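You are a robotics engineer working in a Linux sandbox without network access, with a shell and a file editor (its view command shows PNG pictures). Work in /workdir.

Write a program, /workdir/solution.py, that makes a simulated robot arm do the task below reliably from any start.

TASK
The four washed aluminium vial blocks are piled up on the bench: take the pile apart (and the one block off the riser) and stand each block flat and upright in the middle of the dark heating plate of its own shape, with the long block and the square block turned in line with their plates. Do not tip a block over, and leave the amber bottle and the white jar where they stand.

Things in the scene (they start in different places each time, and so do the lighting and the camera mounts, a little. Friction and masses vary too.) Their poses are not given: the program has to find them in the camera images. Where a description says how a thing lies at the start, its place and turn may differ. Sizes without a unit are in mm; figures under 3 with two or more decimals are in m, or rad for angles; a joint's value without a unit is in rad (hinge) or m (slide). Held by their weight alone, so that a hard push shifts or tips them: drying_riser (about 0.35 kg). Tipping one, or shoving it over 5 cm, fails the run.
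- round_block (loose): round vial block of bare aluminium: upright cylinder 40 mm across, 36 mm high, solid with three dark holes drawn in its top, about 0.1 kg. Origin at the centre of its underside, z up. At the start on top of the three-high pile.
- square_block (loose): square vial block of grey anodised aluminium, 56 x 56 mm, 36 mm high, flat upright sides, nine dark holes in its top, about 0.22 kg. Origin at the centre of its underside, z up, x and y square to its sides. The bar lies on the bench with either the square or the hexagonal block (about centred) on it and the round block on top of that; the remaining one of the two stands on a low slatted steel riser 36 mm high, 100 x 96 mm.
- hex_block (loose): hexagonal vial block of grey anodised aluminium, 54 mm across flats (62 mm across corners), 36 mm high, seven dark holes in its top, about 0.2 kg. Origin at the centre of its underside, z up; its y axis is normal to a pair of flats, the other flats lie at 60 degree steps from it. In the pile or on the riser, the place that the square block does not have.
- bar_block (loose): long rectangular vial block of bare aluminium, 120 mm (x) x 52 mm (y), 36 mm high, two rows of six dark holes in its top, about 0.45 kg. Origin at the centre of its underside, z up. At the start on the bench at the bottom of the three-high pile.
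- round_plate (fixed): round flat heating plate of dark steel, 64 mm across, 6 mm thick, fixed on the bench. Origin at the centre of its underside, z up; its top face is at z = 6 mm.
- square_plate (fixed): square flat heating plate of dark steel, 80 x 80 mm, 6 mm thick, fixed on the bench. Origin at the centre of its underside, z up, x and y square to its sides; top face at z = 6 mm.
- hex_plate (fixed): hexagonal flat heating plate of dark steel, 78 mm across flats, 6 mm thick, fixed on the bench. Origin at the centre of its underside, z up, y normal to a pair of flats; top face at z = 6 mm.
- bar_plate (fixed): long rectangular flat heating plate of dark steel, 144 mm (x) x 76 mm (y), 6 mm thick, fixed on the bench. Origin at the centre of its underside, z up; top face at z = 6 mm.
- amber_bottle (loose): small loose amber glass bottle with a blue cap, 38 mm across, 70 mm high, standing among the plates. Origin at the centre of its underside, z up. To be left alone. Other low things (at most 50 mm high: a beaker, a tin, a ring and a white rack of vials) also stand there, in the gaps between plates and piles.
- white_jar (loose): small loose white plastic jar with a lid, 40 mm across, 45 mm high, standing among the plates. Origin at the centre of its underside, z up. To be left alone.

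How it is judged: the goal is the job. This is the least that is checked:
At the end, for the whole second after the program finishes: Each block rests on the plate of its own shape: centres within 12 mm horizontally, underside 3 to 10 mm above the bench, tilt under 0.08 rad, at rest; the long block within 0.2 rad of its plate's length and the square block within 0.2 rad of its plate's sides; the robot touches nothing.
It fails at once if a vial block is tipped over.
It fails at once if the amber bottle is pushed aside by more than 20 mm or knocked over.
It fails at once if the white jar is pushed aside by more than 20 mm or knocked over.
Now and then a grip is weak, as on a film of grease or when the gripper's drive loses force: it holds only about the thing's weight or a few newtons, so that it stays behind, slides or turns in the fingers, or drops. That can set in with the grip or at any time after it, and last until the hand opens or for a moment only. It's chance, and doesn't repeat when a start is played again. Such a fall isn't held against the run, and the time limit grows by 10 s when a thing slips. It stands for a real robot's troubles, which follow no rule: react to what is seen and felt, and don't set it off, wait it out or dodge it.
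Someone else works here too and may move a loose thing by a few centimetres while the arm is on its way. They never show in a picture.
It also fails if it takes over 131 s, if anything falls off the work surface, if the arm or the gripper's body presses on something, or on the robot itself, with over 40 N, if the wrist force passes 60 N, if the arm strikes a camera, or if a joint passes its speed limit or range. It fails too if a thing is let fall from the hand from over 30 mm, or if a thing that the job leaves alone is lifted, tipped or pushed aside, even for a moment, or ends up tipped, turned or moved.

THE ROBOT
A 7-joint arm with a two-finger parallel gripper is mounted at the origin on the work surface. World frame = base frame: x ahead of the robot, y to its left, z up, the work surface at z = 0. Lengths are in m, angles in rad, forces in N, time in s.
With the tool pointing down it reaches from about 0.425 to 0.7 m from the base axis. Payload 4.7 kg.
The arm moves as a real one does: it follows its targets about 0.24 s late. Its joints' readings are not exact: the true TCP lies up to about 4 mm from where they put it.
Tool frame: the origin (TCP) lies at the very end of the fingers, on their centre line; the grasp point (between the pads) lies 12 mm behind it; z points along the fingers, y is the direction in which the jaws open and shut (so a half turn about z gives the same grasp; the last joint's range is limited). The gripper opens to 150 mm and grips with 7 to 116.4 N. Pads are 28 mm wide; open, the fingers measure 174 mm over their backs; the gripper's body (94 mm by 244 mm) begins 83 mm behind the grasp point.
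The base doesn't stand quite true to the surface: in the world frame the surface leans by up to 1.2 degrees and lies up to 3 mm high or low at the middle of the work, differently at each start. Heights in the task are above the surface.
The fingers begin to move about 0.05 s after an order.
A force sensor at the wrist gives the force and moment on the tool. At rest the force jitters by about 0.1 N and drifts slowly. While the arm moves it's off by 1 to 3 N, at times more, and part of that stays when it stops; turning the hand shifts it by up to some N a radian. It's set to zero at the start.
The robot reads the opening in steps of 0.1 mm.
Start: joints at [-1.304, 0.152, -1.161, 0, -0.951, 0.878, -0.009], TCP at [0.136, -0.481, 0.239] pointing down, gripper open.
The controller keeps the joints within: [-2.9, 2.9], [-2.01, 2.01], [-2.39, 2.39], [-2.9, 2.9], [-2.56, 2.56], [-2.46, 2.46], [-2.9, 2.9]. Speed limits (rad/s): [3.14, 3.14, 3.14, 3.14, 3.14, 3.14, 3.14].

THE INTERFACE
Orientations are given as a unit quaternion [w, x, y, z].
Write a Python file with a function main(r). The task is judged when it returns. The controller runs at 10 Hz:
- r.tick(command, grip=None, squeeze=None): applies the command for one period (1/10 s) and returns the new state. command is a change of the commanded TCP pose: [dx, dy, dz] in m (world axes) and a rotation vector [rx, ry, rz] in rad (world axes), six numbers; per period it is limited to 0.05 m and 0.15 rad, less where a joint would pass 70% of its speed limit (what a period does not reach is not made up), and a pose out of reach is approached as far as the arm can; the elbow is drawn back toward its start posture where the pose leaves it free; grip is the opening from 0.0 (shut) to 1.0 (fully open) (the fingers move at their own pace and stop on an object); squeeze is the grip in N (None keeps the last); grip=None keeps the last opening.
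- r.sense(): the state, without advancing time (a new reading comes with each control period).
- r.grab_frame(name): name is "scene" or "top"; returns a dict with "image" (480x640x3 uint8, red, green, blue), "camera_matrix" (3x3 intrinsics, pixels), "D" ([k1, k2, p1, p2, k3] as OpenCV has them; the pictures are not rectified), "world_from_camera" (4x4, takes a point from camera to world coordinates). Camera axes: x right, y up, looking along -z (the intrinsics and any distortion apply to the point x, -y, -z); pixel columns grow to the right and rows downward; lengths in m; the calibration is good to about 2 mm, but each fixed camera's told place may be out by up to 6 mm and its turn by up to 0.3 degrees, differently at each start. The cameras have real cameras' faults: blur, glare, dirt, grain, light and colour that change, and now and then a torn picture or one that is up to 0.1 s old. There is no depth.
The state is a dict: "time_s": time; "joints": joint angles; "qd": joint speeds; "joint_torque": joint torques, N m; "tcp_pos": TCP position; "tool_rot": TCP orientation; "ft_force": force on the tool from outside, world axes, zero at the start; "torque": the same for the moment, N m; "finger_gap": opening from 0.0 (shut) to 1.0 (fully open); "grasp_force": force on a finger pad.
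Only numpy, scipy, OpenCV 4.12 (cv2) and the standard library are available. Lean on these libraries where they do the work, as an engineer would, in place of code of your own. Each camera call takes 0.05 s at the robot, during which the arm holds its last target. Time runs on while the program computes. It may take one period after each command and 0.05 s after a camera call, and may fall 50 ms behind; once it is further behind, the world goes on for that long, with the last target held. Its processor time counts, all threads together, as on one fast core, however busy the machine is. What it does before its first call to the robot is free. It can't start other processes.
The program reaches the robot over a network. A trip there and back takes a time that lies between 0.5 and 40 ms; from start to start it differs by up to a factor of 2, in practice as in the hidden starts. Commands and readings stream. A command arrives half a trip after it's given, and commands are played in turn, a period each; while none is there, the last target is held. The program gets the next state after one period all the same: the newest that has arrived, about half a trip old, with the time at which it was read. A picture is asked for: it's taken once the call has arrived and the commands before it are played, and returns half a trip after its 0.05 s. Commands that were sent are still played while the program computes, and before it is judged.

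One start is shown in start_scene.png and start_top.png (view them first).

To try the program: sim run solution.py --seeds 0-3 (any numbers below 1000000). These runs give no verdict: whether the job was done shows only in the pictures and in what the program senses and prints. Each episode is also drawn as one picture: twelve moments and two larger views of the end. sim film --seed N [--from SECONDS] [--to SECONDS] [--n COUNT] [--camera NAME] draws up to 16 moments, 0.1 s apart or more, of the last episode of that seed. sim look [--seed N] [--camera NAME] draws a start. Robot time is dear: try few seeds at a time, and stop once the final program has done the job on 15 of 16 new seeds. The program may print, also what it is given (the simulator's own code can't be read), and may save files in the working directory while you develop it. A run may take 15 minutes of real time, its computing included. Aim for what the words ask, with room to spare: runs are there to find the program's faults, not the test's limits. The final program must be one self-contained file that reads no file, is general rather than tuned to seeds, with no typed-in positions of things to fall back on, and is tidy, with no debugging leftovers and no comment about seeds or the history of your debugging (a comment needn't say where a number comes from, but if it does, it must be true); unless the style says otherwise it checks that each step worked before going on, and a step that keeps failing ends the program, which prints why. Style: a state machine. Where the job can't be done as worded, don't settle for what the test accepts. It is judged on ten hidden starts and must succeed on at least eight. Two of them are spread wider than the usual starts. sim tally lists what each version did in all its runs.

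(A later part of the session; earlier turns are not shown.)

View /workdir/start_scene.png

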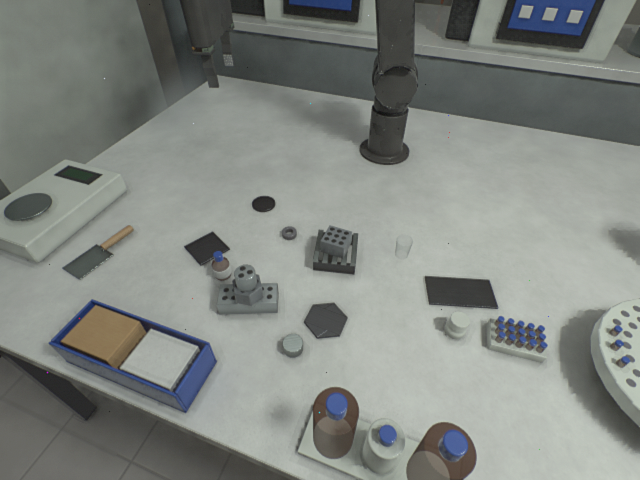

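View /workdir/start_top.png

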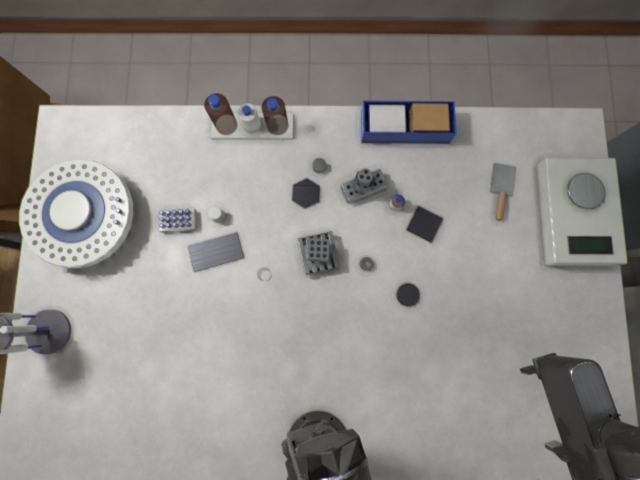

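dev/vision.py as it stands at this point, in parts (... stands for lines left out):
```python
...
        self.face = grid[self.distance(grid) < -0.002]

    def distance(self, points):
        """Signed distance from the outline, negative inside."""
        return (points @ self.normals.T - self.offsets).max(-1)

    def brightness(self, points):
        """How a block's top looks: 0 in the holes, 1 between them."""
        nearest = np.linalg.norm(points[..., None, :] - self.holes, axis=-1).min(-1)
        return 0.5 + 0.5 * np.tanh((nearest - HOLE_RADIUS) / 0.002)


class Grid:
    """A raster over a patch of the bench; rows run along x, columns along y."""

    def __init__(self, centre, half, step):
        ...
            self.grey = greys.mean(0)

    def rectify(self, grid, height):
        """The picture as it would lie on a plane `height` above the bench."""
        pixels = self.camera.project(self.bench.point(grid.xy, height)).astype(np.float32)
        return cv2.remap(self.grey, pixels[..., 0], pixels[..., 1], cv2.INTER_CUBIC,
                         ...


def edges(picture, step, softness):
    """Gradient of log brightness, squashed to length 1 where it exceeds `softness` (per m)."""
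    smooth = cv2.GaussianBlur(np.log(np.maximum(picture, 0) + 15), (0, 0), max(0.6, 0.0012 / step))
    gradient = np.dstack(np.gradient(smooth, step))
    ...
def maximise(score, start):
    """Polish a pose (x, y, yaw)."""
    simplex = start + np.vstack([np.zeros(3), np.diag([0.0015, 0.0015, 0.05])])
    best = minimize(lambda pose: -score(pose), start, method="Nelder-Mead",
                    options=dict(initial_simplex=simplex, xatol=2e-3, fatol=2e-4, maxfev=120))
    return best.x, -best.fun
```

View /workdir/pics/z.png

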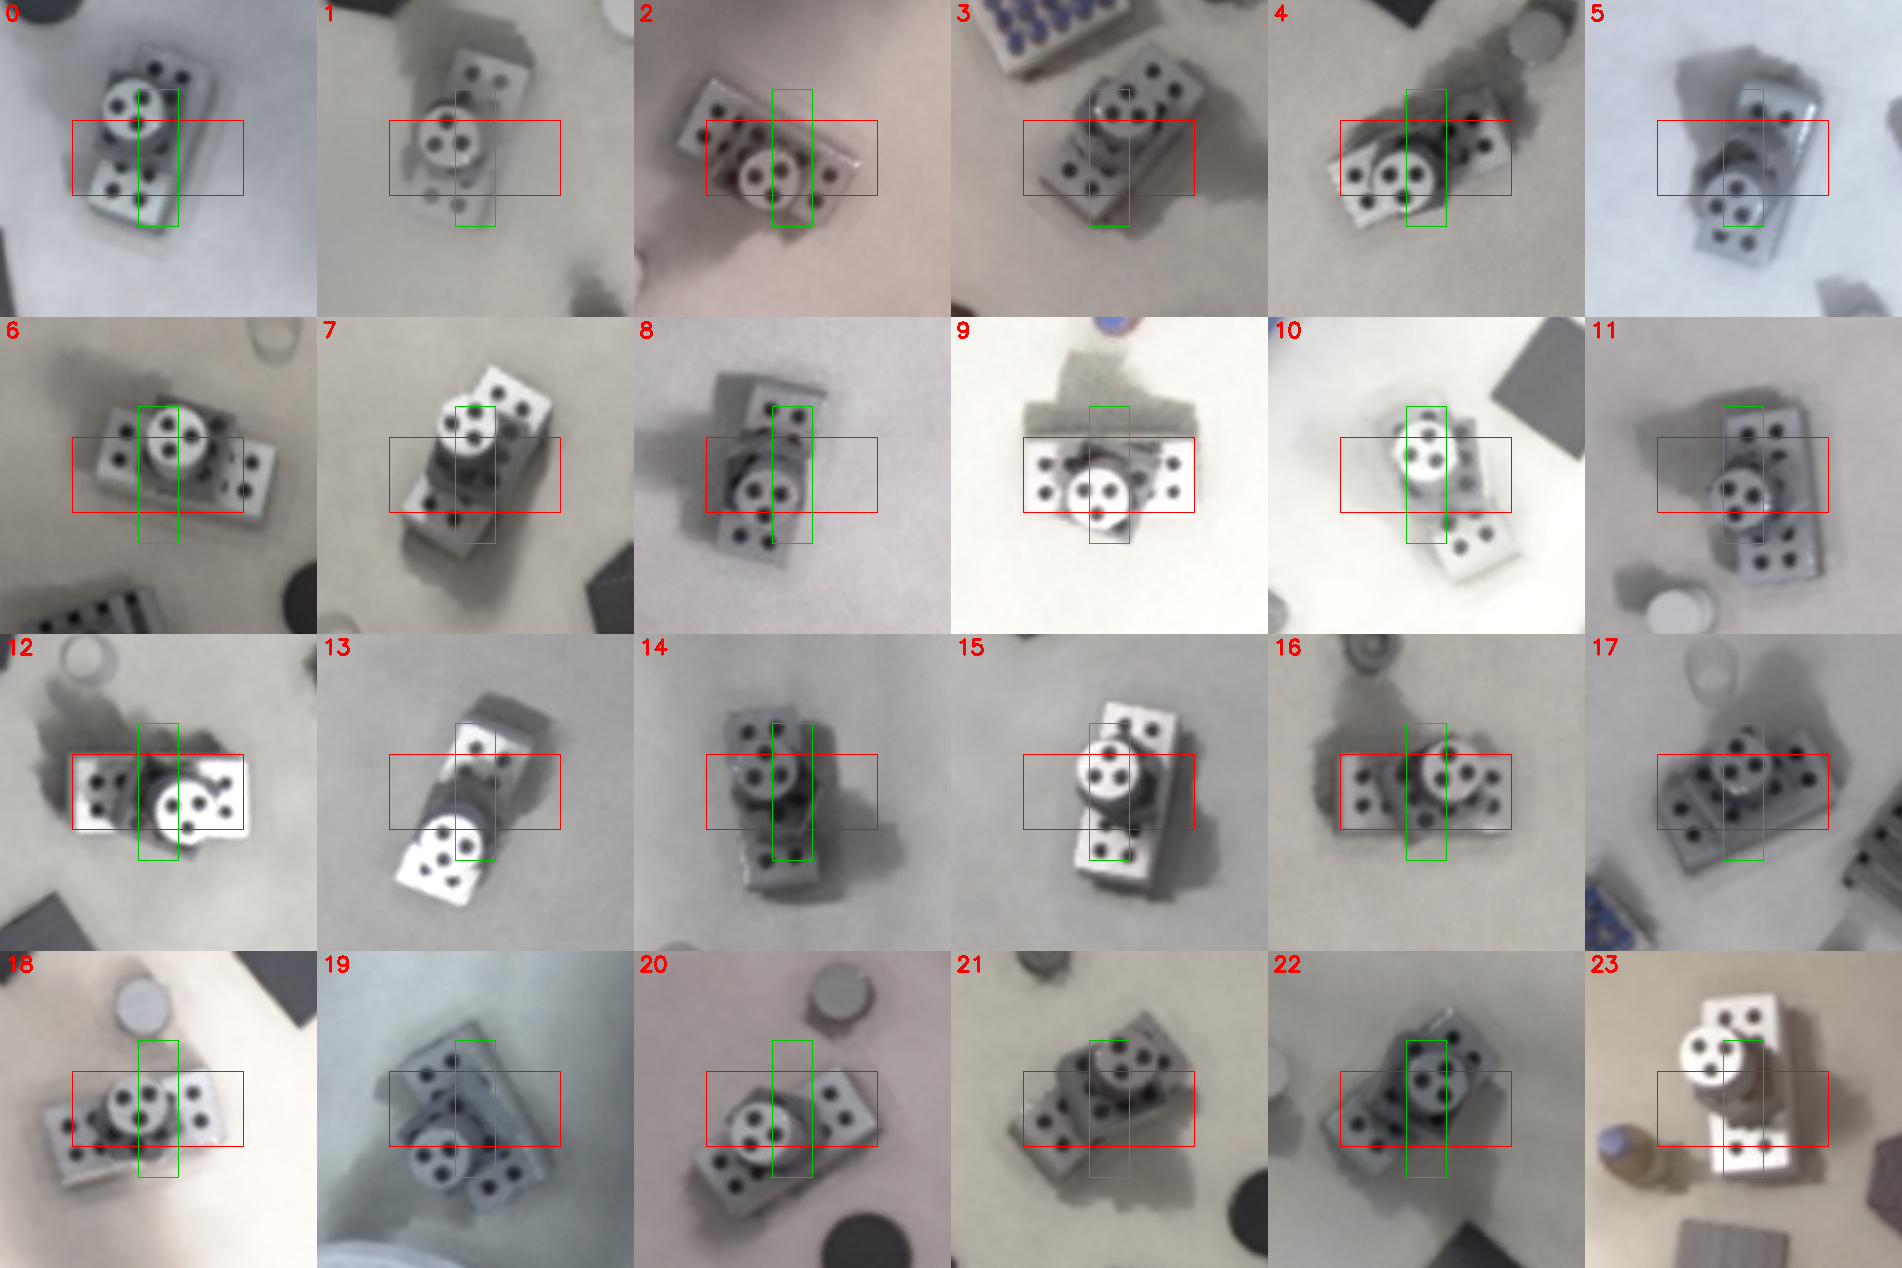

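```bash
cd /workdir; cat > solution.py <<'E'
"""Unstack four vial blocks and stand each in the middle of the heating plate of its shape.

Plates are found by their outlines and blocks by their patterns of holes, in pictures from both
cameras redrawn onto the plane of the top face. The things that both cameras see also fix the
lean of the bench and bring the cameras into agreement. A state machine (class Job) then moves
one block at a time, checks every step by sight or by feel, and looks again if one went wrong.
"""
import math
from collections import Counter
from dataclasses import dataclass
from enum import Enum, auto

import cv2
import numpy as np
from scipy import ndimage
from scipy.optimize import least_squares, minimize
from scipy.sparse import coo_matrix
from scipy.sparse.csgraph import dijkstra
from scipy.spatial.transform import Rotation

cv2.setNumThreads(1)

# Lengths in m, angles in rad, forces in N, times in s. Heights are above the bench.
BLOCK_HEIGHT = 0.036
PLATE_HEIGHT = 0.006
HOLE_RADIUS = 0.0055
ON_BENCH = BLOCK_HEIGHT                 # heights at which a block's top can lie
ON_PLATE = BLOCK_HEIGHT + PLATE_HEIGHT
SECOND_TIER = 2 * BLOCK_HEIGHT          # the riser is as high as a block
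THIRD_TIER = 3 * BLOCK_HEIGHT

WORK_RING = (0.33, 0.80)                # things are looked for at these distances from the base
WORK_SECTOR = math.radians(65)          # and this far to either side
REACH = (0.38, 0.73)
PARK_RADIUS, PARK_BEARING = 0.46, math.radians(72)
TRAVEL_HEIGHT = 0.15                    # of the fingertips when the hand is empty
CARRY_CLEARANCE = 0.09                  # under a carried block

PERIOD = 0.1
FULL_OPENING = 0.150
GRIP_DEPTH = 0.024                      # of the fingertips below a block's top
FINGER_MARGIN = 0.011                   # between each pad and the block on the way down
SQUEEZE = 24.0
WRIST_RANGE = 2.5

GOOD_PLATE, GOOD_BLOCK = 0.5, 0.78      # least scores that count as a sighting
CENTRED = (0.004, 0.06)                 # offset and turn up to which a block is left as it stands
NEARLY_CENTRED = (0.008, 0.12)          # the same, when there is no time to do better
TIME_LIMIT = 131.0
TIME_PER_BLOCK = 21.0
MAX_SETBACKS = 4                        # of one kind, with one block


# ---------------------------------------------------------------- plane geometry

def unit(angle):
    return np.stack([np.cos(angle), np.sin(angle)], -1)


def bearing(xy):
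    return np.arctan2(xy[..., 1], xy[..., 0])


def turn(points, angle):
    c, s = math.cos(angle), math.sin(angle)
    return points @ np.array([[c, s], [-s, c]])


def wrap(angle, period=2 * math.pi):
    return (angle + period / 2) % period - period / 2


def polygon(sides, across_flats):
    return unit(np.arange(sides) * 2 * math.pi / sides) * across_flats / 2 / math.cos(math.pi / sides)


def rectangle(length, width):
    return np.array([[1, 1], [-1, 1], [-1, -1], [1, -1]]) * [length / 2, width / 2]


def lattice(nx, ny, pitch_x, pitch_y):
    return (np.indices((nx, ny)).reshape(2, -1).T - [(nx - 1) / 2, (ny - 1) / 2]) * [pitch_x, pitch_y]


class Shape:
    """The top face of a block or plate: a convex outline, with holes if it is a block.

    It looks the same after a turn by `period`; `turns` yaws are tried when looking for it.
    """

    def __init__(self, corners, period, turns, holes=None):
        self.period, self.holes = period, holes
        self.yaws = np.arange(turns) * period / turns
        self.radius = np.linalg.norm(corners, axis=1).max()
        self.width = np.ptp(corners[:, 1])
        sides = np.roll(corners, -1, 0) - corners
        lengths = np.linalg.norm(sides, axis=1)
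        self.normals = np.c_[sides[:, 1], -sides[:, 0]] / lengths[:, None]
        self.offsets = (self.normals * corners).sum(1)
        counts = np.maximum(1, (lengths / 0.003).astype(int))
        self.rim = np.vstack([corner + np.outer((np.arange(n) + 0.5) / n, side)
                              for corner, side, n in zip(corners, sides, counts)])
        self.rim_normals = np.repeat(self.normals, counts, 0)
        points = lattice(81, 81, 0.0015, 0.0015)
        self.face = points[self.distance(points) < -0.002]

    def distance(self, points):
        """Signed distance from the outline, negative inside."""
        return (points @ self.normals.T - self.offsets).max(-1)

    def brightness(self, points):
        """How a block's top looks: 0 in the holes, 1 between them."""
        nearest = np.linalg.norm(points[..., None, :] - self.holes, axis=-1).min(-1)
        return 0.5 + 0.5 * np.tanh((nearest - HOLE_RADIUS) / 0.002)


# In the order in which they come free.
BLOCKS = {
    "round": Shape(polygon(36, 0.040), 2 * math.pi / 3, 8, unit(np.arange(3) * 2 * math.pi / 3) * 0.010),
    "square": Shape(rectangle(0.056, 0.056), math.pi / 2, 12, lattice(3, 3, 0.017, 0.017)),
    "hex": Shape(polygon(6, 0.054), math.pi / 3, 6,
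                 np.vstack([[0, 0], unit((np.arange(6) + 0.5) * math.pi / 3) * 0.0175])),
    "bar": Shape(rectangle(0.120, 0.052), math.pi, 36, lattice(6, 2, 0.018, 0.019)),
}
PLATES = {
    "round": Shape(polygon(36, 0.064), 2 * math.pi, 1),
    "square": Shape(rectangle(0.080, 0.080), math.pi / 2, 12),
    "hex": Shape(polygon(6, 0.078), math.pi / 3, 8),
    "bar": Shape(rectangle(0.144, 0.076), math.pi, 36),
}
START_HEIGHT = {"round": THIRD_TIER, "square": SECOND_TIER, "hex": SECOND_TIER, "bar": ON_BENCH}
GRIP_STEP = {"round": math.pi / 12, "square": math.pi / 2, "hex": math.pi / 3, "bar": math.pi}


class Bench:
    """The plane of the work surface: its level at the middle of the work, and two slopes."""
    MIDDLE = np.array([0.55, 0.0])

    def __init__(self):
        self.plane = np.zeros(3)

    def level(self, xy):
        return self.plane[0] + (xy - self.MIDDLE) @ self.plane[1:]

    def normal(self):
        normal = np.r_[-self.plane[1:], 1.0]
        return normal / np.linalg.norm(normal)

    def point(self, xy, height):
        return np.concatenate([xy, np.asarray(self.level(xy) + height)[..., None]], -1)


class Grid:
    """A raster over a patch of the bench; rows run along x, columns along y."""

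    def __init__(self, centre, half, step):
        self.step = step
        self.size = 2 * np.ceil(np.broadcast_to(half, 2) / step).astype(int) + 1
        self.origin = np.asarray(centre) - self.size // 2 * step
        self.xy = self.origin + np.stack(np.indices(self.size), -1) * step

    @classmethod
    def whole_bench(cls, step):
        return cls((0.48, 0.0), (0.36, 0.66), step)

    def sample(self, raster, xy):
        cells = ((xy - self.origin) / self.step).astype(np.float32).reshape(1, -1, 2)
        return cv2.remap(raster, cells[..., 1], cells[..., 0], cv2.INTER_LINEAR,
                         borderMode=cv2.BORDER_REPLICATE)[0]

    def in_work_area(self):
        radius = np.linalg.norm(self.xy, axis=-1)
        return (radius > WORK_RING[0]) & (radius < WORK_RING[1]) & (np.abs(bearing(self.xy)) < WORK_SECTOR)


# ---------------------------------------------------------------- seeing

class Camera:
    """A fixed camera, with a correction (shift, rotation vector) to its told pose."""

    def __init__(self, frame):
        self.matrix = np.array(frame["camera_matrix"], float)
        self.distortion = np.array(frame["D"], float)
        self.told = np.array(frame["world_from_camera"], float)
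        self.correct(np.zeros(6))

    def correct(self, change):
        self.place = self.told[:3, 3] + change[:3]
        self.axes = Rotation.from_rotvec(change[3:]).as_matrix() @ self.told[:3, :3] * [1, -1, -1]

    def project(self, points):
        """As cv2.projectPoints, which is too slow for whole rasters as it works out Jacobians."""
        local = (points - self.place) @ self.axes
        x, y = local[..., 0] / local[..., 2], local[..., 1] / local[..., 2]
        k1, k2, p1, p2, k3 = self.distortion
        r2 = x * x + y * y
        radial = 1 + r2 * (k1 + r2 * (k2 + r2 * k3))
        u = x * radial + 2 * p1 * x * y + p2 * (r2 + 2 * x * x)
        v = y * radial + 2 * p2 * x * y + p1 * (r2 + 2 * y * y)
        return np.stack([u, v], -1) * np.diag(self.matrix)[:2] + self.matrix[:2, 2]


class View:
    """What one camera sees, from a few pictures taken in a row."""

    def __init__(self, camera, bench, images):
        self.camera, self.bench = camera, bench
        stack = np.array(images)
        total, count = stack.sum(0, dtype=np.float32), len(stack)
        if count > 2:           # leaving out each pixel's extremes gets rid of a torn picture
            total, count = total - stack.max(0) - stack.min(0), count - 2
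        colour = total / count
        self.grey = cv2.cvtColor(colour, cv2.COLOR_RGB2GRAY)
        balanced = colour / np.median(colour[::8, ::8], (0, 1))
        self.blueness = (balanced[..., 2] - balanced[..., 1]) / (balanced[..., 1] + 0.2)

    def rectify(self, grid, height, layer=None):
        """The picture as it would lie on a plane `height` above the bench."""
        pixels = self.camera.project(self.bench.point(grid.xy, height)).astype(np.float32)
        return cv2.remap(self.grey if layer is None else layer, pixels[..., 0], pixels[..., 1],
                         cv2.INTER_CUBIC, borderMode=cv2.BORDER_REPLICATE)


@dataclass
class Sighting:
    """A top face: its pose and height, and for each camera the score and the centre's pixel."""
    xy: np.ndarray
    yaw: float
    height: float
    scores: dict
    pixels: dict

    @property
    def score(self):
        """Glare or something in the way may spoil one camera's view, so the better counts most."""
        return 0.75 * max(self.scores.values()) + 0.25 * min(self.scores.values())


def edges(picture, step, softness):
    """Gradient of log brightness, squashed to length 1 where it exceeds `softness` (per m)."""
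    smooth = cv2.GaussianBlur(np.log(np.maximum(picture, 0) + 15), (0, 0), max(0.6, 0.0012 / step))
    gradient = np.dstack(np.gradient(smooth, step))
    return gradient / np.sqrt((gradient ** 2).sum(-1, keepdims=True) + softness ** 2)


def correlation(seen, expected):
    """Normalised correlation, kept low where there is nothing but grain."""
    if len(seen) < 20:
        return 0.0
    covariance = np.mean(seen * expected) - seen.mean() * expected.mean()
    return float(covariance / math.sqrt((seen.var() + 4.0) * expected.var() + 1e-9))


def polish(score, start):
    """The pose (x, y, yaw) near `start` with the best score."""
    simplex = start + np.vstack([np.zeros(3), np.diag([0.0015, 0.0015, 0.05])])
    best = minimize(lambda pose: -score(pose), start, method="Nelder-Mead",
                    options=dict(initial_simplex=simplex, xatol=2e-3, fatol=2e-4, maxfev=120))
    return best.x, -best.fun


def plate_scores(view, grid, shape):
    """For each yaw and cell: how much it looks like a dark plain face with this outline."""
    slopes = edges(view.rectify(grid, PLATE_HEIGHT), grid.step, 12.0)
    features = np.dstack([slopes, (slopes ** 2).sum(-1)]).astype(np.float32)
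    stencil = Grid((0, 0), shape.radius + 0.004, grid.step)
    layers = []
    for yaw in shape.yaws:
        distance = shape.distance(turn(stencil.xy, -yaw))
        rim = np.exp(-(distance / grid.step) ** 2)
        inside = distance < -0.008
        template = np.dstack([*(np.array(np.gradient(distance, grid.step)) * rim / rim.sum()),
                              -0.5 * inside / inside.sum()])
        layers.append(cv2.matchTemplate(features, template.astype(np.float32), cv2.TM_CCORR))
    return np.pad(layers, [(0, 0)] + [(n // 2, n // 2) for n in stencil.size])


def fit_plate(view, shape, start):
    """Fit the plate's silhouette: its top edge on the far side, its bottom edge on the near side."""
    grid = Grid(start[:2], shape.radius + 0.02, 0.001)
    gradient = np.dstack(np.gradient(cv2.GaussianBlur(view.rectify(grid, PLATE_HEIGHT), (0, 0), 1.2)))
    sight = view.camera.place - view.bench.point(start[:2], PLATE_HEIGHT)
    foot = sight[:2] / sight[2] * PLATE_HEIGHT

    def score(pose):
        normals = turn(shape.rim_normals, pose[2])
        rim = turn(shape.rim, pose[2]) + pose[:2] + np.outer(normals @ foot > 0, foot)
        return np.sqrt(np.maximum((grid.sample(gradient, rim) * normals).sum(1), 0)).mean()

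    return polish(score, start)[0]


def block_scores(view, grid, shape, height):
    """For each yaw and cell: the correlation with the block's pattern of holes."""
    picture = view.rectify(grid, height)
    picture -= picture.mean()
    stencil = Grid((0, 0), shape.radius, grid.step)
    layers = []
    for yaw in shape.yaws:
        local = turn(stencil.xy, -yaw)
        face = shape.distance(local) < -0.002
        weights = (face / face.sum()).astype(np.float32)
        pattern = shape.brightness(local)
        pattern = (pattern - pattern[face].mean()) / pattern[face].std()
        variance = cv2.filter2D(picture ** 2, -1, weights) - cv2.filter2D(picture, -1, weights) ** 2
        layers.append(cv2.filter2D(picture, -1, (pattern * weights).astype(np.float32))
                      / np.sqrt(np.maximum(variance, 0) + 4.0))
    # The blue caps of the vials in the rack would pass for holes.
    blue = (view.rectify(grid, height, view.blueness) > 0.2).astype(np.float32)
    return np.array(layers) - 2 * cv2.blur(blue, (round(0.03 / grid.step),) * 2)


def fit_block(view, shape, start, height, visible=slice(None)):
    """Fit the pattern of holes to the `visible` points of the face; gives the pose and its score."""
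    grid = Grid(start[:2], shape.radius + 0.015, 0.001)
    picture = view.rectify(grid, height)
    face = shape.face[visible]
    pattern = shape.brightness(face)
    return polish(lambda pose: correlation(grid.sample(picture, turn(face, pose[2]) + pose[:2]), pattern), start)


def locate(views, grid, shape, height, slack):
    """The best place for `shape` on which the cameras agree to within about `slack`."""
    is_plate = shape.holes is None
    maps = {name: plate_scores(view, grid, shape) if is_plate else block_scores(view, grid, shape, height)
            for name, view in views.items()}
    reach = round(slack / 2 / grid.step)
    window = np.ones((2 * reach + 1,) * 2, np.uint8)
    total = sum(np.array([cv2.dilate(layer, window) for layer in layers]) for layers in maps.values())
    best_turn, *cell = np.unravel_index((total * grid.in_work_area()).argmax(), total.shape)
    patch = tuple(slice(max(index - reach, 0), index + reach + 1) for index in cell)
    poses, scores, pixels = [], {}, {}
    for name, view in views.items():
        near = maps[name][best_turn][patch]
        start = np.r_[grid.xy[patch][np.unravel_index(near.argmax(), near.shape)], shape.yaws[best_turn]]
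        if is_plate:
            pose, scores[name] = fit_plate(view, shape, start), float(near.max())
        else:
            pose, scores[name] = fit_block(view, shape, start, height)
        poses.append(pose)
        pixels[name] = view.camera.project(view.bench.point(pose[:2], height))
    pose = np.average(poses, 0, np.maximum(list(scores.values()), 0.01) ** 6)
    return Sighting(pose[:2], pose[2], height, scores, pixels)


def calibrate(cameras, bench, sightings):
    """Adjust the camera poses, the bench plane and the sightings' places to fit the pictures."""
    spread = np.r_[np.tile([0.003] * 3 + [0.002] * 3, len(cameras)), 0.002, 0.012, 0.012]
    heights = np.array([s.height for s in sightings])

    def residuals(values):
        changes = values[:len(spread)] * spread
        bench.plane = changes[-3:]
        points = bench.point(values[len(spread):].reshape(-1, 2), heights)
        errors = [values[:len(spread)]]
        for index, (name, camera) in enumerate(cameras.items()):
            camera.correct(changes[6 * index:6 * index + 6])
            trust = np.array([[1.0 if s.scores[name] > 0.6 else 0.15] for s in sightings])
            miss = (camera.project(points) - [s.pixels[name] for s in sightings]) * trust / 0.25
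            errors.append((miss / (1 + (miss / 3) ** 2) ** 0.25).ravel())
        return np.concatenate(errors)

    start = np.r_[np.zeros(len(spread)), np.ravel([s.xy for s in sightings])]
    best = least_squares(residuals, start, x_scale="jac", max_nfev=30).x
    residuals(best)
    for sighting, xy in zip(sightings, best[len(spread):].reshape(-1, 2)):
        sighting.xy = xy


class Clutter:
    """Where the bench is not plain, as seen from above: 0 is clear, 1 is taken."""

    def __init__(self, view):
        self.grid = Grid.whole_bench(0.003)
        strength = np.linalg.norm(edges(view.rectify(self.grid, 0.025), self.grid.step, 18.0), axis=-1)
        strength = cv2.morphologyEx(strength.astype(np.float32), cv2.MORPH_CLOSE,
                                    cv2.getStructuringElement(cv2.MORPH_ELLIPSE, (9, 9)))
        self.map = np.clip((strength - 0.35) / 0.4, 0, 1)

    def under_fingers(self, xy, yaw, opening):
        finger = lattice(9, 5, 0.004, 0.003) + [0, opening / 2 + 0.006]
        return self.grid.sample(self.map, turn(np.vstack([finger, -finger]), yaw - math.pi / 2) + xy).mean()

    def route(self, start, goal, radius):
        """A way for a block of this radius that keeps over clear bench where it can."""
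        grid = Grid.whole_bench(0.012)
        size = 2 * round(radius / self.grid.step) + 1
        grown = cv2.dilate(self.map, cv2.getStructuringElement(cv2.MORPH_ELLIPSE, (size, size)))
        taken = self.grid.sample(cv2.GaussianBlur(grown, (0, 0), 4), grid.xy)
        places = grid.xy.reshape(-1, 2)
        distance = np.linalg.norm(places, axis=1)
        cost = 1 + 5 * taken + 100 * ((distance < REACH[0]) | (distance > REACH[1]))
        cells = np.arange(len(places)).reshape(grid.size)
        links = [(cells[:-1], cells[1:]), (cells[:, :-1], cells[:, 1:]),
                 (cells[:-1, :-1], cells[1:, 1:]), (cells[:-1, 1:], cells[1:, :-1])]
        a, b = (np.concatenate([link[end].ravel() for link in links]) for end in (0, 1))
        weights = (cost[a] + cost[b]) * np.linalg.norm(places[a] - places[b], axis=1)
        first, last = (np.linalg.norm(places - xy, axis=1).argmin() for xy in (start, goal))
        _, following = dijkstra(coo_matrix((weights, (a, b)), shape=(len(places),) * 2), directed=False,
                                indices=last, return_predecessors=True)
        way = [first]
        while way[-1] != last:
            way.append(following[way[-1]])
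        way = ndimage.gaussian_filter1d(np.vstack([start, places[way[1:-1]], goal]), 1.5, axis=0, mode="nearest")
        return np.vstack([start, way[1:-1], goal])


# ---------------------------------------------------------------- moving

class Arm:
    """Moves the hand, square to the bench. A pose is (x, y, z, yaw of the jaws' axis)."""

    def __init__(self, robot, bench):
        self.robot, self.bench = robot, bench
        self.state = robot.sense()
        self.target = self.pose()
        self.target_rotation = self.rotation()

    @property
    def time(self):
        return self.state["time_s"]

    @property
    def gap(self):
        return self.state["finger_gap"] * FULL_OPENING

    @property
    def push(self):
        """The upward force on the hand."""
        return self.state["ft_force"][2]

    def rotation(self):
        return Rotation.from_quat(self.state["tool_rot"], scalar_first=True)

    def pose(self):
        """The measured pose, with the yaw counted on past a full turn as the last joint is."""
        position = np.array(self.state["tcp_pos"])
        rough = self.neutral_yaw(position[:2]) - self.state["joints"][6]
        return np.r_[position, rough + wrap(bearing(self.rotation().as_matrix()[:2, 1]) - rough)]

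    @staticmethod
    def neutral_yaw(xy):
        """The yaw at which the last joint is in the middle of its range."""
        return float(bearing(xy)) + math.pi / 2

    def upright(self, yaw):
        down = -self.bench.normal()
        across = np.cross(np.r_[unit(yaw), 0.0], down)
        across /= np.linalg.norm(across)
        return Rotation.from_matrix(np.c_[across, np.cross(down, across), down])

    def step(self, pose=None, opening=None, squeeze=None):
        pose = self.target if pose is None else np.array(pose, float)
        rotation = self.upright(pose[3])
        command = np.r_[pose[:3] - self.target[:3], (rotation * self.target_rotation.inv()).as_rotvec()]
        self.target, self.target_rotation = pose, rotation
        self.state = self.robot.tick(command, None if opening is None else opening / FULL_OPENING, squeeze)

    def wait(self, duration):
        for _ in range(round(duration / PERIOD)):
            self.step()

    def follow(self, poses, speed, stop=None):
        """Go smoothly through `poses`. Gives False if `stop()` ended it early."""
        poses = np.vstack([self.target, poses])
        legs = np.diff(poses, axis=0)
        durations = np.maximum(np.linalg.norm(legs[:, :3], axis=1) / speed, np.abs(legs[:, 3]) / 1.1)
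        times = np.r_[0, np.cumsum(durations + 1e-6)]
        ticks = np.arange(-3, math.ceil(times[-1] / PERIOD) + 4) * PERIOD
        samples = np.array([np.interp(ticks, times, column) for column in poses.T]).T
        for pose in np.lib.stride_tricks.sliding_window_view(samples, 4, axis=0).mean(-1)[1:]:
            self.step(pose)
            if stop and stop():
                return False
        return True

    def swing(self, goal):
        """Rise to the travelling height and go round the base to above `goal`."""
        here = self.target
        self.follow([[*here[:2], max(here[2], self.bench.level(here[:2]) + TRAVEL_HEIGHT), here[3]]], 0.3)
        ends = [[np.linalg.norm(pose[:2]), bearing(pose[:2]), *pose[2:]] for pose in (self.target, goal)]
        polar = np.linspace(*ends, 20)
        self.follow(np.c_[unit(polar[:, 1]) * polar[:, :1], polar[:, 2:]], 0.42)

    def settle(self, tolerance=0.0012):
        """Wait for the arm to come to rest, and make up what it falls short of its target."""
        goal = self.target
        for _ in range(25):
            before = self.pose()
            self.step(goal)
            now = self.pose()
            error = np.abs(now - goal) * [1, 1, 0.5, 0.1]
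            if error.max() < tolerance:
                return True
            if np.abs((now - before) * [1, 1, 1, 0.1]).max() < 0.0005 and error.max() > 0.002:
                self.target, self.target_rotation = now, self.rotation()
                self.step(goal)
                self.wait(0.3)
        return error.max() < 3 * tolerance

    def feel_down(self, z, speed, force, stop=None):
        """Go down to `z`, but stop at once on meeting `force`. Gives True if it met it."""
        for _ in range(round((self.target[2] - z) / speed / PERIOD) + 8):
            self.step([*self.target[:2], max(z, self.target[2] - speed * PERIOD), self.target[3]])
            if self.push > force:
                self.halt()
                return True
            if self.pose()[2] < z + 0.001 or (stop and stop()):
                break
        return False

    def halt(self):
        """Take back the part of a descent that the lagging arm has not made yet."""
        x, y, z, yaw = self.target
        reached = self.pose()[2]
        self.step([x, y, reached + 0.5 * max(reached - z, 0), yaw])
        self.step([x, y, reached, yaw])

    def hides(self, camera, points):
        """Which of the points the hand hides from the camera."""
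        half = self.gap / 2
        boxes = [((-0.052, 0.052), (-0.128, 0.128), (-0.30, -0.083)),       # body
                 ((-0.080, 0.080), (-0.020, 0.020), (-0.16, -0.090)),       # bracket on it
                 ((-0.019, 0.019), (half - 0.004, half + 0.022), (-0.09, 0.005)),
                 ((-0.019, 0.019), (-half - 0.022, -half + 0.004), (-0.09, 0.005))]
        mask = np.zeros((480, 640), np.uint8)
        for box in boxes:
            corners = self.rotation().apply(np.reshape(np.meshgrid(*box), (3, -1)).T) + self.state["tcp_pos"]
            cv2.fillConvexPoly(mask, cv2.convexHull(camera.project(corners).round().astype(np.int32)), 1)
        columns, rows = camera.project(points).round().astype(int).T
        return mask[rows.clip(0, 479), columns.clip(0, 639)] > 0


class HandEye:
    """Learns, from where blocks ended up, the shift from the cameras' x and y to the arm's."""

    def __init__(self):
        self.records = []

    def learn(self, seen_before, gripped_at, released_at, seen_after):
        """The jaws centre a block between them; along the pads it keeps its place in the hand."""
        pads_before, pads_after = unit(gripped_at[3] - math.pi / 2), unit(released_at[3] - math.pi / 2)
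        jaws, miss = unit(released_at[3]), released_at[:2] - seen_after
        along = miss @ pads_after + (seen_before - gripped_at[:2]) @ pads_before
        if max(abs(miss @ jaws), abs(along)) < 0.012:
            self.records.append((seen_after, jaws, miss @ jaws, 0.0007))
            self.records.append((seen_after, pads_after - pads_before, along, 0.002))

    def to_arm(self, xy):
        rows, values = [np.eye(2) / 0.003], [0.0, 0.0]
        for place, direction, value, noise in self.records:
            noise += 0.004 * np.linalg.norm(xy - place)
            rows.append(direction / noise)
            values.append(value / noise)
        return xy + np.linalg.lstsq(np.vstack(rows), values)[0]


# ---------------------------------------------------------------- the job

class State(Enum):
    MAP = auto()
    SURVEY = auto()
    APPROACH = auto()
    DESCEND = auto()
    GRIP = auto()
    LIFT = auto()
    CARRY = auto()
    SET_DOWN = auto()
    RELEASE = auto()
    WITHDRAW = auto()
    DONE = auto()
    FAILED = auto()


@dataclass
class Move:
    """One block's trip to its plate."""
    kind: str
    block: Sighting
    pick: np.ndarray
    place: np.ndarray
    opening: float
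    gripped_at: np.ndarray = None
    gripped_gap: float = None
    released_at: np.ndarray = None


class Job:
    """Each state is a method of the same name that gives the next state."""

    def __init__(self, robot):
        self.robot = robot
        self.bench = Bench()
        self.arm = Arm(robot, self.bench)
        self.hand_eye = HandEye()
        self.cameras, self.views, self.plates = {}, {}, {}
        self.expected = {}          # for each block: (xy, height) where it should be found next
        self.setbacks = Counter()
        self.move = self.clutter = None

    def run(self):
        state = State.MAP
        while state not in (State.DONE, State.FAILED):
            state = getattr(self, state.name.lower())()

    def say(self, text):
        print(f"{self.arm.time:5.1f} s  {text}")

    def setback(self, problem, retry=State.WITHDRAW):
        """Note that a step failed. Try again from `retry`, unless it keeps failing."""
        self.setbacks[problem] += 1
        if self.setbacks[problem] >= MAX_SETBACKS:
            self.say(f"giving up: {problem} ({MAX_SETBACKS} times)")
            return State.FAILED
        self.say(problem)
        return retry

    # -- looking

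    def look(self, name, count):
        frames = [self.robot.grab_frame(name) for _ in range(count)]
        if name not in self.cameras:
            self.cameras[name] = Camera(frames[0])
        return View(self.cameras[name], self.bench, [frame["image"] for frame in frames])

    def look_with_both(self, count):
        self.views = {name: self.look(name, count) for name in ("scene", "top")}

    def find_block(self, kind):
        """Look where the block should be, then round about at any height, then everywhere."""
        shape = BLOCKS[kind]
        xy, height = self.expected[kind]
        heights = sorted((ON_BENCH, SECOND_TIER, THIRD_TIER), key=lambda h: abs(h - height))
        found = locate(self.views, Grid(xy, shape.radius + 0.02, 0.002), shape, height, 0.004)
        if min(found.scores.values()) > 0.85:
            return found
        for grid in (Grid(xy, shape.radius + 0.10, 0.002), None):
            for level in heights:
                other = locate(self.views, grid or Grid.whole_bench(0.0025), shape, level, 0.012)
                if other.score > found.score + 0.03:
                    found = self.on_plate_or_not(shape, other)
                if min(found.scores.values()) > 0.85:
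                    break
            if found.score > GOOD_BLOCK:
                return found
        return None

    def on_plate_or_not(self, shape, found):
        """A block that stands over a plate is higher by the plate's thickness."""
        if any(PLATES[kind].distance(turn(found.xy - plate.xy, -plate.yaw)) < 0
               for kind, plate in self.plates.items()):
            grid = Grid(found.xy, shape.radius + 0.01, 0.002)
            return locate(self.views, grid, shape, found.height + PLATE_HEIGHT, 0.008)
        return found

    def block_has_moved(self):
        """Check the block from under the hand with the scene camera; None if that cannot tell."""
        shape, block = BLOCKS[self.move.kind], self.move.block
        face = turn(shape.face, block.yaw) + block.xy
        visible = ~self.arm.hides(self.cameras["scene"], self.bench.point(face, block.height))
        if visible.mean() < 0.3:
            return None
        view = self.look("scene", 3)
        pose, score = fit_block(view, shape, np.r_[block.xy, block.yaw], block.height, visible)
        grid = Grid(block.xy, shape.radius, 0.001)
        now, before = (grid.sample(v.rectify(grid, block.height), face[visible]) for v in (view, self.views["scene"]))
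        likeness = correlation(now, before)
        self.say(f"DBG look vis {visible.mean():.2f} score {score:.2f} like {likeness:.2f} shift {((pose[:2]-block.xy)*1e3).round(1)} {pose[2]-block.yaw:.2f}")
        in_place = np.linalg.norm(pose[:2] - block.xy) < 0.004
        return not (likeness > 0.85 or (in_place and score > min(0.85, block.scores["scene"] - 0.1)))

    # -- planning

    def misplacement(self, kind, block):
        plate = self.plates[kind]
        twist = 0.0 if kind == "round" else abs(wrap(block.yaw - plate.yaw, PLATES[kind].period))
        return np.linalg.norm(block.xy - plate.xy), twist

    def is_seated(self, kind, block, blocks_waiting):
        distance, twist = self.misplacement(kind, block)
        spare_time = TIME_LIMIT - self.arm.time - TIME_PER_BLOCK * (blocks_waiting + 2)
        max_distance, max_twist = CENTRED if spare_time > 0 else NEARLY_CENTRED
        return distance < max_distance and twist < max_twist and abs(block.height - ON_PLATE) < 0.01

    def plan(self, kind, block):
        """Choose the hand's yaws: fingers clear, block in view, wrist in range and little turning."""
        plate, width = self.plates[kind], BLOCKS[kind].width
        sight = bearing(self.cameras["scene"].place[:2] - block.xy)
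        is_low = block.height < ON_PLATE + 0.01

        def yaws(thing):
            neutral, step = Arm.neutral_yaw(thing.xy), GRIP_STEP[kind]
            options = neutral + wrap(thing.yaw + math.pi / 2 - neutral, step) + step * np.arange(-12, 13)
            return options[np.abs(options - neutral) < WRIST_RANGE]

        def overhang(thing, yaw):
            ends = turn(rectangle(0.244, 0.094), yaw) + thing.xy
            return max(0.0, np.linalg.norm(ends, axis=1).max() - WORK_RING[1])

        options = []
        for pick_yaw in yaws(block):
            place_yaw = min(yaws(plate), key=lambda yaw: 0.3 * abs(yaw - pick_yaw) + 15 * overhang(plate, yaw))
            for margin, penalty in ((FINGER_MARGIN, 0.0), (0.006, 1.0)):
                opening = width + 2 * margin
                cost = (penalty + 6 * is_low * self.clutter.under_fingers(block.xy, pick_yaw, opening)
                        + math.cos(pick_yaw - sight) ** 2 + 15 * overhang(block, pick_yaw)
                        + 0.3 * abs(place_yaw - pick_yaw) + 0.1 * abs(pick_yaw - self.arm.target[3])
                        + 0.1 * abs(pick_yaw - Arm.neutral_yaw(block.xy)))
                options.append((cost, pick_yaw, place_yaw, opening))
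        _, pick_yaw, place_yaw, opening = min(options)
        pick = np.r_[self.bench.point(self.hand_eye.to_arm(block.xy), block.height - GRIP_DEPTH), pick_yaw]
        place = np.r_[self.bench.point(self.hand_eye.to_arm(plate.xy), ON_PLATE - GRIP_DEPTH), place_yaw]
        return Move(kind, block, pick, place, opening)

    def above(self, pose, height):
        return np.r_[self.bench.point(pose[:2], height), pose[3]]

    def block_is_gone(self):
        return self.arm.gap < self.move.gripped_gap - 0.006

    def lost_block(self):
        self.expected[self.move.kind] = (self.arm.pose()[:2], ON_BENCH)
        return self.setback(f"the {self.move.kind} block slipped out of the fingers")

    # -- states

    def map(self):
        """Find the plates, the pile and the block on the riser, and calibrate on them."""
        self.look_with_both(4)
        coarse, fine = Grid.whole_bench(0.003), Grid.whole_bench(0.002)
        self.plates = {kind: locate(self.views, coarse, shape, PLATE_HEIGHT, 0.03) for kind, shape in PLATES.items()}
        blocks = {kind: locate(self.views, fine, BLOCKS[kind], START_HEIGHT[kind], 0.03)
                  for kind in ("round", "square", "hex")}
        raised = max(("square", "hex"), key=lambda kind: blocks[kind].score)
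        missing = [f"{kind} plate" for kind, plate in self.plates.items() if plate.score < GOOD_PLATE]
        missing += [f"{kind} block" for kind in ("round", raised) if blocks[kind].score < GOOD_BLOCK]
        if missing:
            return self.setback("cannot see the " + ", the ".join(missing), State.MAP)
        calibrate(self.cameras, self.bench, [*self.plates.values(), blocks["round"], blocks[raised]])
        self.say(f"DBG plane {(self.bench.plane*1e3).round(1)}")
        self.expected = {kind: (blocks[raised if kind == raised else "round"].xy, height)
                         for kind, height in START_HEIGHT.items()}
        return State.SURVEY

    def survey(self):
        """With the arm out of the way, check the blocks in turn and pick the first that is not seated."""
        self.look_with_both(3)
        last, self.move = self.move, None
        for index, kind in enumerate(BLOCKS):
            block = self.find_block(kind)
            if block is None:
                return self.setback(f"cannot see the {kind} block standing upright", State.SURVEY)
            self.expected[kind] = (block.xy, block.height)
            distance, twist = self.misplacement(kind, block)
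            self.say(f"DBG {kind} {block.xy.round(4)} {block.yaw:.2f} h {block.height:.3f} { {k:round(v,2) for k,v in block.scores.items()} } d {distance*1e3:.1f}")
            just_set_down = last is not None and last.kind == kind and last.released_at is not None
            if just_set_down:
                self.hand_eye.learn(last.block.xy, last.gripped_at, last.released_at, block.xy)
                self.say(f"{kind} block stands {distance * 1000:.1f} mm and {twist:.2f} rad off its plate's middle")
            waiting = sum(np.linalg.norm(xy - self.plates[other].xy) > NEARLY_CENTRED[0]
                          for other, (xy, _) in self.expected.items() if other != kind)
            if not self.is_seated(kind, block, waiting):
                self.clutter = Clutter(self.views["top"])
                self.move = self.plan(kind, block)
                if just_set_down:
                    return self.setback(f"the {kind} block is not in the middle of its plate", State.APPROACH)
                return State.APPROACH
        self.say("done: all four blocks stand on their plates")
        return State.DONE

    def approach(self):
        """Bring the open hand to just above the block, checking on the way that it is still there."""
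        arm, move = self.arm, self.move
        arm.step(opening=move.opening, squeeze=SQUEEZE)
        hover = self.above(move.pick, max(TRAVEL_HEIGHT, move.block.height + 0.06))
        arm.swing(hover)
        for pose in (hover, self.above(move.pick, move.block.height + 0.014)):
            if pose is not hover:
                arm.follow([pose], 0.15)
            if not arm.settle():
                return self.setback(f"the arm does not get to the {move.kind} block")
            if self.block_has_moved():
                return self.setback(f"the {move.kind} block is not where it was")
        return State.DESCEND

    def descend(self):
        if self.arm.feel_down(self.move.pick[2], 0.025, self.arm.push + 4.0):
            if self.arm.pose()[2] > self.move.pick[2] + 0.008:
                return self.setback(f"a finger met something beside the {self.move.kind} block")
            self.arm.step(self.arm.target + [0, 0, 0.005, 0])
            self.arm.wait(0.3)
        self.block_has_moved()
        return State.GRIP

    def grip(self):
        arm, move = self.arm, self.move
        width = BLOCKS[move.kind].width
        for opening in np.linspace(move.opening, width - 0.002, 4)[1:]:
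            arm.step(opening=opening)
        arm.step(opening=0.0)
        arm.wait(0.4)
        self.say(f"DBG grip {move.kind} gap {arm.gap*1e3:.1f} force {arm.state['grasp_force']:.1f} err {((arm.pose()-move.pick)*1e3).round(1)}")
        if abs(arm.gap - width) > 0.004:
            return self.setback(f"the fingers did not close on the sides of the {move.kind} block")
        move.gripped_at, move.gripped_gap = arm.pose(), arm.gap
        return State.LIFT

    def lift(self):
        arm, move = self.arm, self.move
        if np.linalg.norm(move.place[:2] - move.pick[:2]) < 0.02 and move.block.height < ON_PLATE + 0.01:
            clearance = PLATE_HEIGHT + 0.014
        else:
            clearance = CARRY_CLEARANCE
        top = self.above(move.pick, clearance + BLOCK_HEIGHT - GRIP_DEPTH)
        if not arm.follow([top], 0.12, self.block_is_gone):
            return self.lost_block()
        return State.CARRY

    def carry(self):
        arm, move = self.arm, self.move
        start = arm.target
        way = self.clutter.route(start[:2], move.place[:2], BLOCKS[move.kind].width / 2 + 0.01)
        height = start[2] - self.bench.level(start[:2])
        poses = np.c_[self.bench.point(way, height), np.linspace(start[3], move.place[3], len(way))]
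        if not arm.follow(poses, 0.28, self.block_is_gone):
            return self.lost_block()
        return State.SET_DOWN

    def set_down(self):
        """Lower the block until it is felt to rest on the plate."""
        arm, move = self.arm, self.move
        rest = move.place[2] + move.gripped_at[2] - move.pick[2]
        arm.wait(0.2)
        arm.follow([[*move.place[:2], min(arm.target[2], rest + 0.028), move.place[3]]], 0.15, self.block_is_gone)
        arm.settle()
        if self.block_is_gone():
            return self.lost_block()
        hanging = arm.push
        touched = (arm.feel_down(rest + 0.006, 0.025, hanging + 4.0, self.block_is_gone)
                   or arm.feel_down(rest - 0.014, 0.010, hanging + 3.0, self.block_is_gone))
        if self.block_is_gone():
            return self.lost_block()
        self.say(f"DBG touch {touched} dz {(arm.pose()[2]-rest)*1e3:.1f} err {((arm.pose()-move.place)*1e3).round(1)}")
        if touched and arm.pose()[2] > rest + 0.005:
            self.say(f"the {move.kind} block has shifted in the fingers: easing it flat")
            arm.step(squeeze=8.0)
            arm.feel_down(rest, 0.012, hanging + 16.0)
        elif not touched:
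            self.say(f"the plate was not felt under the {move.kind} block")
        return State.RELEASE

    def release(self):
        arm, move = self.arm, self.move
        move.released_at = arm.pose()
        self.expected[move.kind] = (self.plates[move.kind].xy, ON_PLATE)
        return State.WITHDRAW

    def withdraw(self):
        """Open the hand, go straight up and park on the nearer side, out of the cameras' way."""
        arm = self.arm
        opening = max(self.move.opening, arm.gap + 0.01 * (arm.state["grasp_force"] > 1))
        arm.step(opening=opening, squeeze=SQUEEZE)
        arm.wait(0.3)
        side = math.copysign(PARK_BEARING, arm.target[1])
        xy = unit(side) * PARK_RADIUS
        yaw = np.clip(arm.target[3], Arm.neutral_yaw(xy) - 2.0, Arm.neutral_yaw(xy) + 2.0)
        arm.swing(np.r_[self.bench.point(xy, TRAVEL_HEIGHT + 0.02), yaw])
        return State.SURVEY


def main(r):
    Job(r).run()
E
cat > dev/wrap.py <<'E'
import pickle, time, sys, os, numpy as np, importlib.util
spec=importlib.util.spec_from_file_location('sol','/workdir/solution.py'); sol=importlib.util.module_from_spec(spec); sys.modules['sol']=sol; spec.loader.exec_module(sol)
class P:
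    def __init__(s,r): s.r=r; s.L=[]; s.F=[]; s.job=None; s.st=''
    def sense(s): return s.r.sense()
    def tick(s,c,g=None,q=None):
        st=s.r.tick(c,g,q); s.L.append((s.st,s.job.arm.target.copy(),st)); return st
    def grab_frame(s,n):
        f=s.r.grab_frame(n); s.F.append((s.st,n,s.r.sense(),f)); return f
def main(r):
    p=P(r); j=sol.Job(p); p.job=j
    for st in sol.State:
        n=st.name.lower()
        if hasattr(j,n):
            def w(f=getattr(j,n),n=n):
                p.st=n; return f()
            setattr(j,n,w)
    tag='%d'%(time.time_ns()//1000%10**9); print('log',tag)
    try: j.run()
    finally: pickle.dump((p.L,p.F),open('/workdir/logs/%s.pkl'%tag,'wb'))
E
mkdir -p logs; time sim run dev/wrap.py --seeds 0-1
```

```text
seed 0: stopped at 62.88 s: the program stopped with an error, or used up its computing time (62.88 s, 3.77 s of it while the program computed)
  peaks (forces smoothed over 0.04 s; joint_speed as a share of its limit): {'wrist_N': 9.19, 'joint_speed': 0.4}
  printed:
    Traceback (most recent call last):
      File "/workdir/dev/wrap.py", line 20, in main
        finally: pickle.dump((p.L,p.F),open('/workdir/logs/%s.pkl'%tag,'wb'))
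                 ~~~~~~~~~~~^^^^^^^^^^^^^^^^^^^^^^^^^^^^^^^^^^^^^^^^^^^^^^^^^
    OSError: [Errno 27] File too large
    log 40662114
      0.0 s  DBG plane [ 2.  -4.8 12.7]
      0.0 s  DBG round [ 0.5287 -0.0065] 0.71 h 0.108 {'scene': np.float64(0.97), 'top': np.float64(0.98)} d 296.6
      7.6 s  DBG look vis 1.00 score 0.97 like 0.99 shift [ 0.  -0.3] 0.01
      8.7 s  DBG look vis 1.00 score 0.91 like 0.88 shift [ 0.3 -0.1] 0.01
     11.4 s  DBG grip round gap 39.5 force 24.0 err [ 0.2  0.7 -0.2  0.4]
     16.8 s  DBG touch True dz 1.4 err [0.1 0.5 1.3 0.2]
     19.6 s  DBG round [ 0.6212 -0.2881] 0.55 h 0.042 {'scene': np.float64(0.98), 'top': np.float64(0.97)} d 1.2
     19.6 s  round block stands 1.2 mm and 0.00 rad off its plate's middle
     19.6 s  DBG square [ 0.5001 -0.2958] 1.35 h 0.072 {'scene': np.float64(0.97), 'top': np.float64(0.98)} d 568.2
     22.3 s  DBG look vis 1.00 score 0.97 like 0.99 shift [ 0.1 -0. ] 0.00
     23.5 s  DBG look vis 0.68 score 0.86 like 0.87 shift [0.3 0.2] 0.00
     26.3 s  DBG grip square gap 55.9 force 24.0 err [ 0.4  0.9 -0.1  0.5]
     33.1 s  DBG touch True dz -0.3 err [ 0.3  0.7 -0.4  0.4]
     35.9 s  DBG round [ 0.6212 -0.2881] 0.55 h 0.042 {'scene': np.float64(0.98), 'top': np.float64(0.97)} d 1.2
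     35.9 s  DBG square [0.5962 0.267 ] 1.06 h 0.042 {'scene': np.float64(0.98), 'top': np.float64(0.92)} d 2.9
     35.9 s  square block stands 2.9 mm and 0.01 rad off its plate's middle
     35.9 s  DBG hex [ 0.5299 -0.003 ] 0.06 h 0.072 {'scene': np.float64(0.97), 'top': np.float64(0.88)} d 149.4
     39.0 s  DBG look vis 1.00 score 0.96 like 0.98 shift [-0.  -0.1] 0.00
     40.3 s  DBG look vis 1.00 score 0.75 like 0.72 shift [ 0.3 -0.1] -0.00
     40.3 s  the hex block is not where it was
     43.3 s  DBG round [ 0.6212 -0.2881] 0.55 h 0.042 {'scene': np.float64(0.97), 'top': np.float64(0.97)} d 1.2
     43.3 s  DBG square [0.5962 0.267 ] 1.06 h 0.042 {'scene': np.float64(0.97), 'top': np.float64(0.91)} d 2.9
     43.3 s  DBG hex [ 0.53  -0.003] 0.06 h 0.072 {'scene': np.float64(0.96), 'top': np.float64(0.87)} d 149.4
     46.5 s  DBG look vis 1.00 score 0.96 like 0.99 shift [-0.1 -0.2] 0.00
     47.8 s  DBG look vis 1.00 score 0.76 like 0.78 shift [ 0.2 -0.1] 0.00
     47.8 s  the hex block is not where it was
     50.7 s  DBG round [ 0.6211 -0.2881] 0.55 h 0.042 {'scene': np.float64(0.97), 'top': np.float64(0.97)} d 1.3
     50.7 s  DBG square [0.5962 0.267 ] 1.06 h 0.042 {'scene': np.float64(0.98), 'top': np.float64(0.91)} d 2.9
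     50.7 s  DBG hex [ 0.5299 -0.003 ] 0.06 h 0.072 {'scene': np.float64(0.96), 'top': np.float64(0.87)} d 149.4
     54.0 s  DBG look vis 1.00 score 0.96 like 0.98 shift [-0.  -0.1] 0.00
     55.2 s  DBG look vis 1.00 score 0.77 like 0.74 shift [ 0.2 -0.1] 0.00
     55.2 s  the hex block is not where it was
     58.2 s  DBG round [ 0.6212 -0.2881] 0.55 h 0.042 {'scene': np.float64(0.98), 'top': np.float64(0.97)} d 1.2
     58.2 s  DBG square [0.5962 0.267 ] 1.06 h 0.042 {'scene': np.float64(0.98), 'top': np.float64(0.91)} d 2.9
     58.2 s  DBG hex [ 0.5299 -0.003 ] 0.06 h 0.072 {'scene': np.float64(0.97), 'top': np.float64(0.87)} d 149.4
     61.5 s  DBG look vis 1.00 score 0.96 like 0.98 shift [-0.1 -0.1] 0.00
     62.7 s  DBG look vis 1.00 score 0.75 like 0.74 shift [0.3 0. ] 0.00
     62.7 s  giving up: the hex block is not where it was (4 times)
seed 1: stopped at 82.74 s: the program stopped with an error, or used up its computing time (82.74 s, 4.14 s of it while the program computed)
  peaks (forces smoothed over 0.04 s; joint_speed as a share of its limit): {'wrist_N': 11.23, 'joint_speed': 0.57}
  printed:
    Traceback (most recent call last):
      File "/workdir/dev/wrap.py", line 20, in main
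        finally: pickle.dump((p.L,p.F),open('/workdir/logs/%s.pkl'%tag,'wb'))
                 ~~~~~~~~~~~^^^^^^^^^^^^^^^^^^^^^^^^^^^^^^^^^^^^^^^^^^^^^^^^^
    OSError: [Errno 27] File too large
    log 40662092
      0.0 s  DBG plane [ -1. -12.   2.]
      0.0 s  DBG round [ 0.476  -0.3307] 1.76 h 0.108 {'scene': np.float64(0.93), 'top': np.float64(0.97)} d 146.3
      8.3 s  DBG look vis 1.00 score 0.93 like 0.97 shift [0.1 0.2] 0.01
     10.1 s  DBG look vis 1.00 score 0.93 like 0.96 shift [-0.   0.4] 0.01
     12.0 s  DBG look vis 1.00 score 0.93 like 0.94 shift [0.  0.6] 0.01
     13.0 s  DBG grip round gap 39.5 force 24.0 err [ 0.2  0.1 -0.5 -0.3]
     18.0 s  DBG touch True dz 0.6 err [ 0.1  0.2  0.1 -0.2]
     20.5 s  DBG round [ 0.5384 -0.4551] 0.84 h 0.042 {'scene': np.float64(0.96), 'top': np.float64(0.96)} d 7.2
     20.5 s  round block stands 7.2 mm and 0.00 rad off its plate's middle
     20.5 s  the round block is not in the middle of its plate
     23.1 s  DBG look vis 1.00 score 0.97 like 0.98 shift [-0.1  0.4] 0.01
     27.1 s  DBG grip round gap 39.5 force 24.0 err [ 0.5  0.  -0.4  0. ]
     30.6 s  DBG touch True dz -0.0 err [ 0.6 -0.1 -0.4  0. ]
     33.1 s  DBG round [ 0.5407 -0.4621] 0.84 h 0.042 {'scene': np.float64(0.97), 'top': np.float64(0.98)} d 0.4
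     33.1 s  round block stands 0.4 mm and 0.00 rad off its plate's middle
     33.1 s  DBG square [ 0.4749 -0.3351] 1.22 h 0.072 {'scene': np.float64(0.96), 'top': np.float64(0.97)} d 180.2
     35.7 s  DBG look vis 1.00 score 0.91 like 0.95 shift [0.  0.5] 0.00
     36.9 s  DBG look vis 0.92 score 0.88 like 0.93 shift [0.  0.5] -0.00
     38.9 s  DBG look vis 0.76 score 0.86 like 0.90 shift [0.3 0.5] -0.01
     39.8 s  DBG grip square gap 55.9 force 24.0 err [ 0.3  0.5 -0.5 -0.3]
     45.0 s  DBG touch True dz -0.7 err [ 0.2  0.5 -1.2  0.4]
     47.9 s  DBG round [ 0.5407 -0.4621] 0.84 h 0.042 {'scene': np.float64(0.97), 'top': np.float64(0.98)} d 0.4
     47.9 s  DBG square [ 0.6328 -0.2474] 0.04 h 0.042 {'scene': np.float64(0.98), 'top': np.float64(0.97)} d 1.1
     47.9 s  square block stands 1.1 mm and 0.00 rad off its plate's middle
     47.9 s  DBG hex [0.5195 0.2823] 0.70 h 0.072 {'scene': np.float64(0.74), 'top': np.float64(0.95)} d 166.6
     52.1 s  DBG look vis 1.00 score 0.71 like 0.99 shift [-0.  -0.2] -0.00
     53.3 s  DBG look vis 1.00 score 0.70 like 0.99 shift [-0.  -0.2] -0.01
     55.2 s  DBG look vis 0.35 score 0.64 like 0.99 shift [-1.  -0.2] -0.04
     56.2 s  DBG grip hex gap 54.0 force 23.9 err [-1.3 -0.2 -0.5 -0.1]
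     61.3 s  DBG touch True dz 0.2 err [ 0.2  0.2 -0.3 -0.2]
     63.5 s  DBG round [ 0.5407 -0.4622] 0.84 h 0.042 {'scene': np.float64(0.96), 'top': np.float64(0.97)} d 0.4
     63.5 s  DBG square [ 0.6328 -0.2474] 0.04 h 0.042 {'scene': np.float64(0.98), 'top': np.float64(0.97)} d 1.1
     63.5 s  DBG hex [0.3564 0.3093] 0.80 h 0.042 {'scene': np.float64(0.83), 'top': np.float64(0.94)} d 3.0
     63.5 s  hex block stands 3.0 mm and 0.01 rad off its plate's middle
     63.5 s  DBG bar [ 0.4766 -0.3327] 1.10 h 0.036 {'scene': np.float64(0.94), 'top': np.float64(0.97)} d 544.9
     67.8 s  DBG look vis 1.00 score 0.95 like 0.98 shift [-0.2  0.1] -0.00
     69.3 s  DBG look vis 0.91 score 0.93 like 0.96 shift [-0.3  0.1] -0.00
     71.3 s  DBG look vis 0.61 score 0.92 like 0.93 shift [-0.2  0.1] -0.01
     72.2 s  DBG grip bar gap 52.0 force 23.9 err [ 0.3  0.5 -0.5 -0.4]
     79.4 s  DBG touch True dz -2.1 err [ 0.1  0.2 -2.7 -0.1]
     82.4 s  DBG round [ 0.5407 -0.4622] 0.84 h 0.042 {'scene': np.float64(0.96), 'top': np.float64(0.97)} d 0.5
     82.4 s  DBG square [ 0.6328 -0.2474] 0.04 h 0.042 {'scene': np.float64(0.98), 'top': np.float64(0.97)} d 1.1
     82.4 s  DBG hex [0.3565 0.3093] 0.79 h 0.042 {'scene': np.float64(0.88), 'top': np.float64(0.92)} d 3.2
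     82.4 s  DBG bar [0.643  0.1866] 1.50 h 0.042 {'scene': np.float64(0.85), 'top': np.float64(0.96)} d 0.7
     82.4 s  bar block stands 0.7 mm and 0.00 rad off its plate's middle
     82.4 s  done: all four blocks stand on their plates
seed 0 drawn, picture: /workdir/pics/film_27_0.png
seed 1 drawn, picture: /workdir/pics/film_27_1.png
2 run

real	1m40.536s
user	0m0.031s
sys	0m0.011s
```

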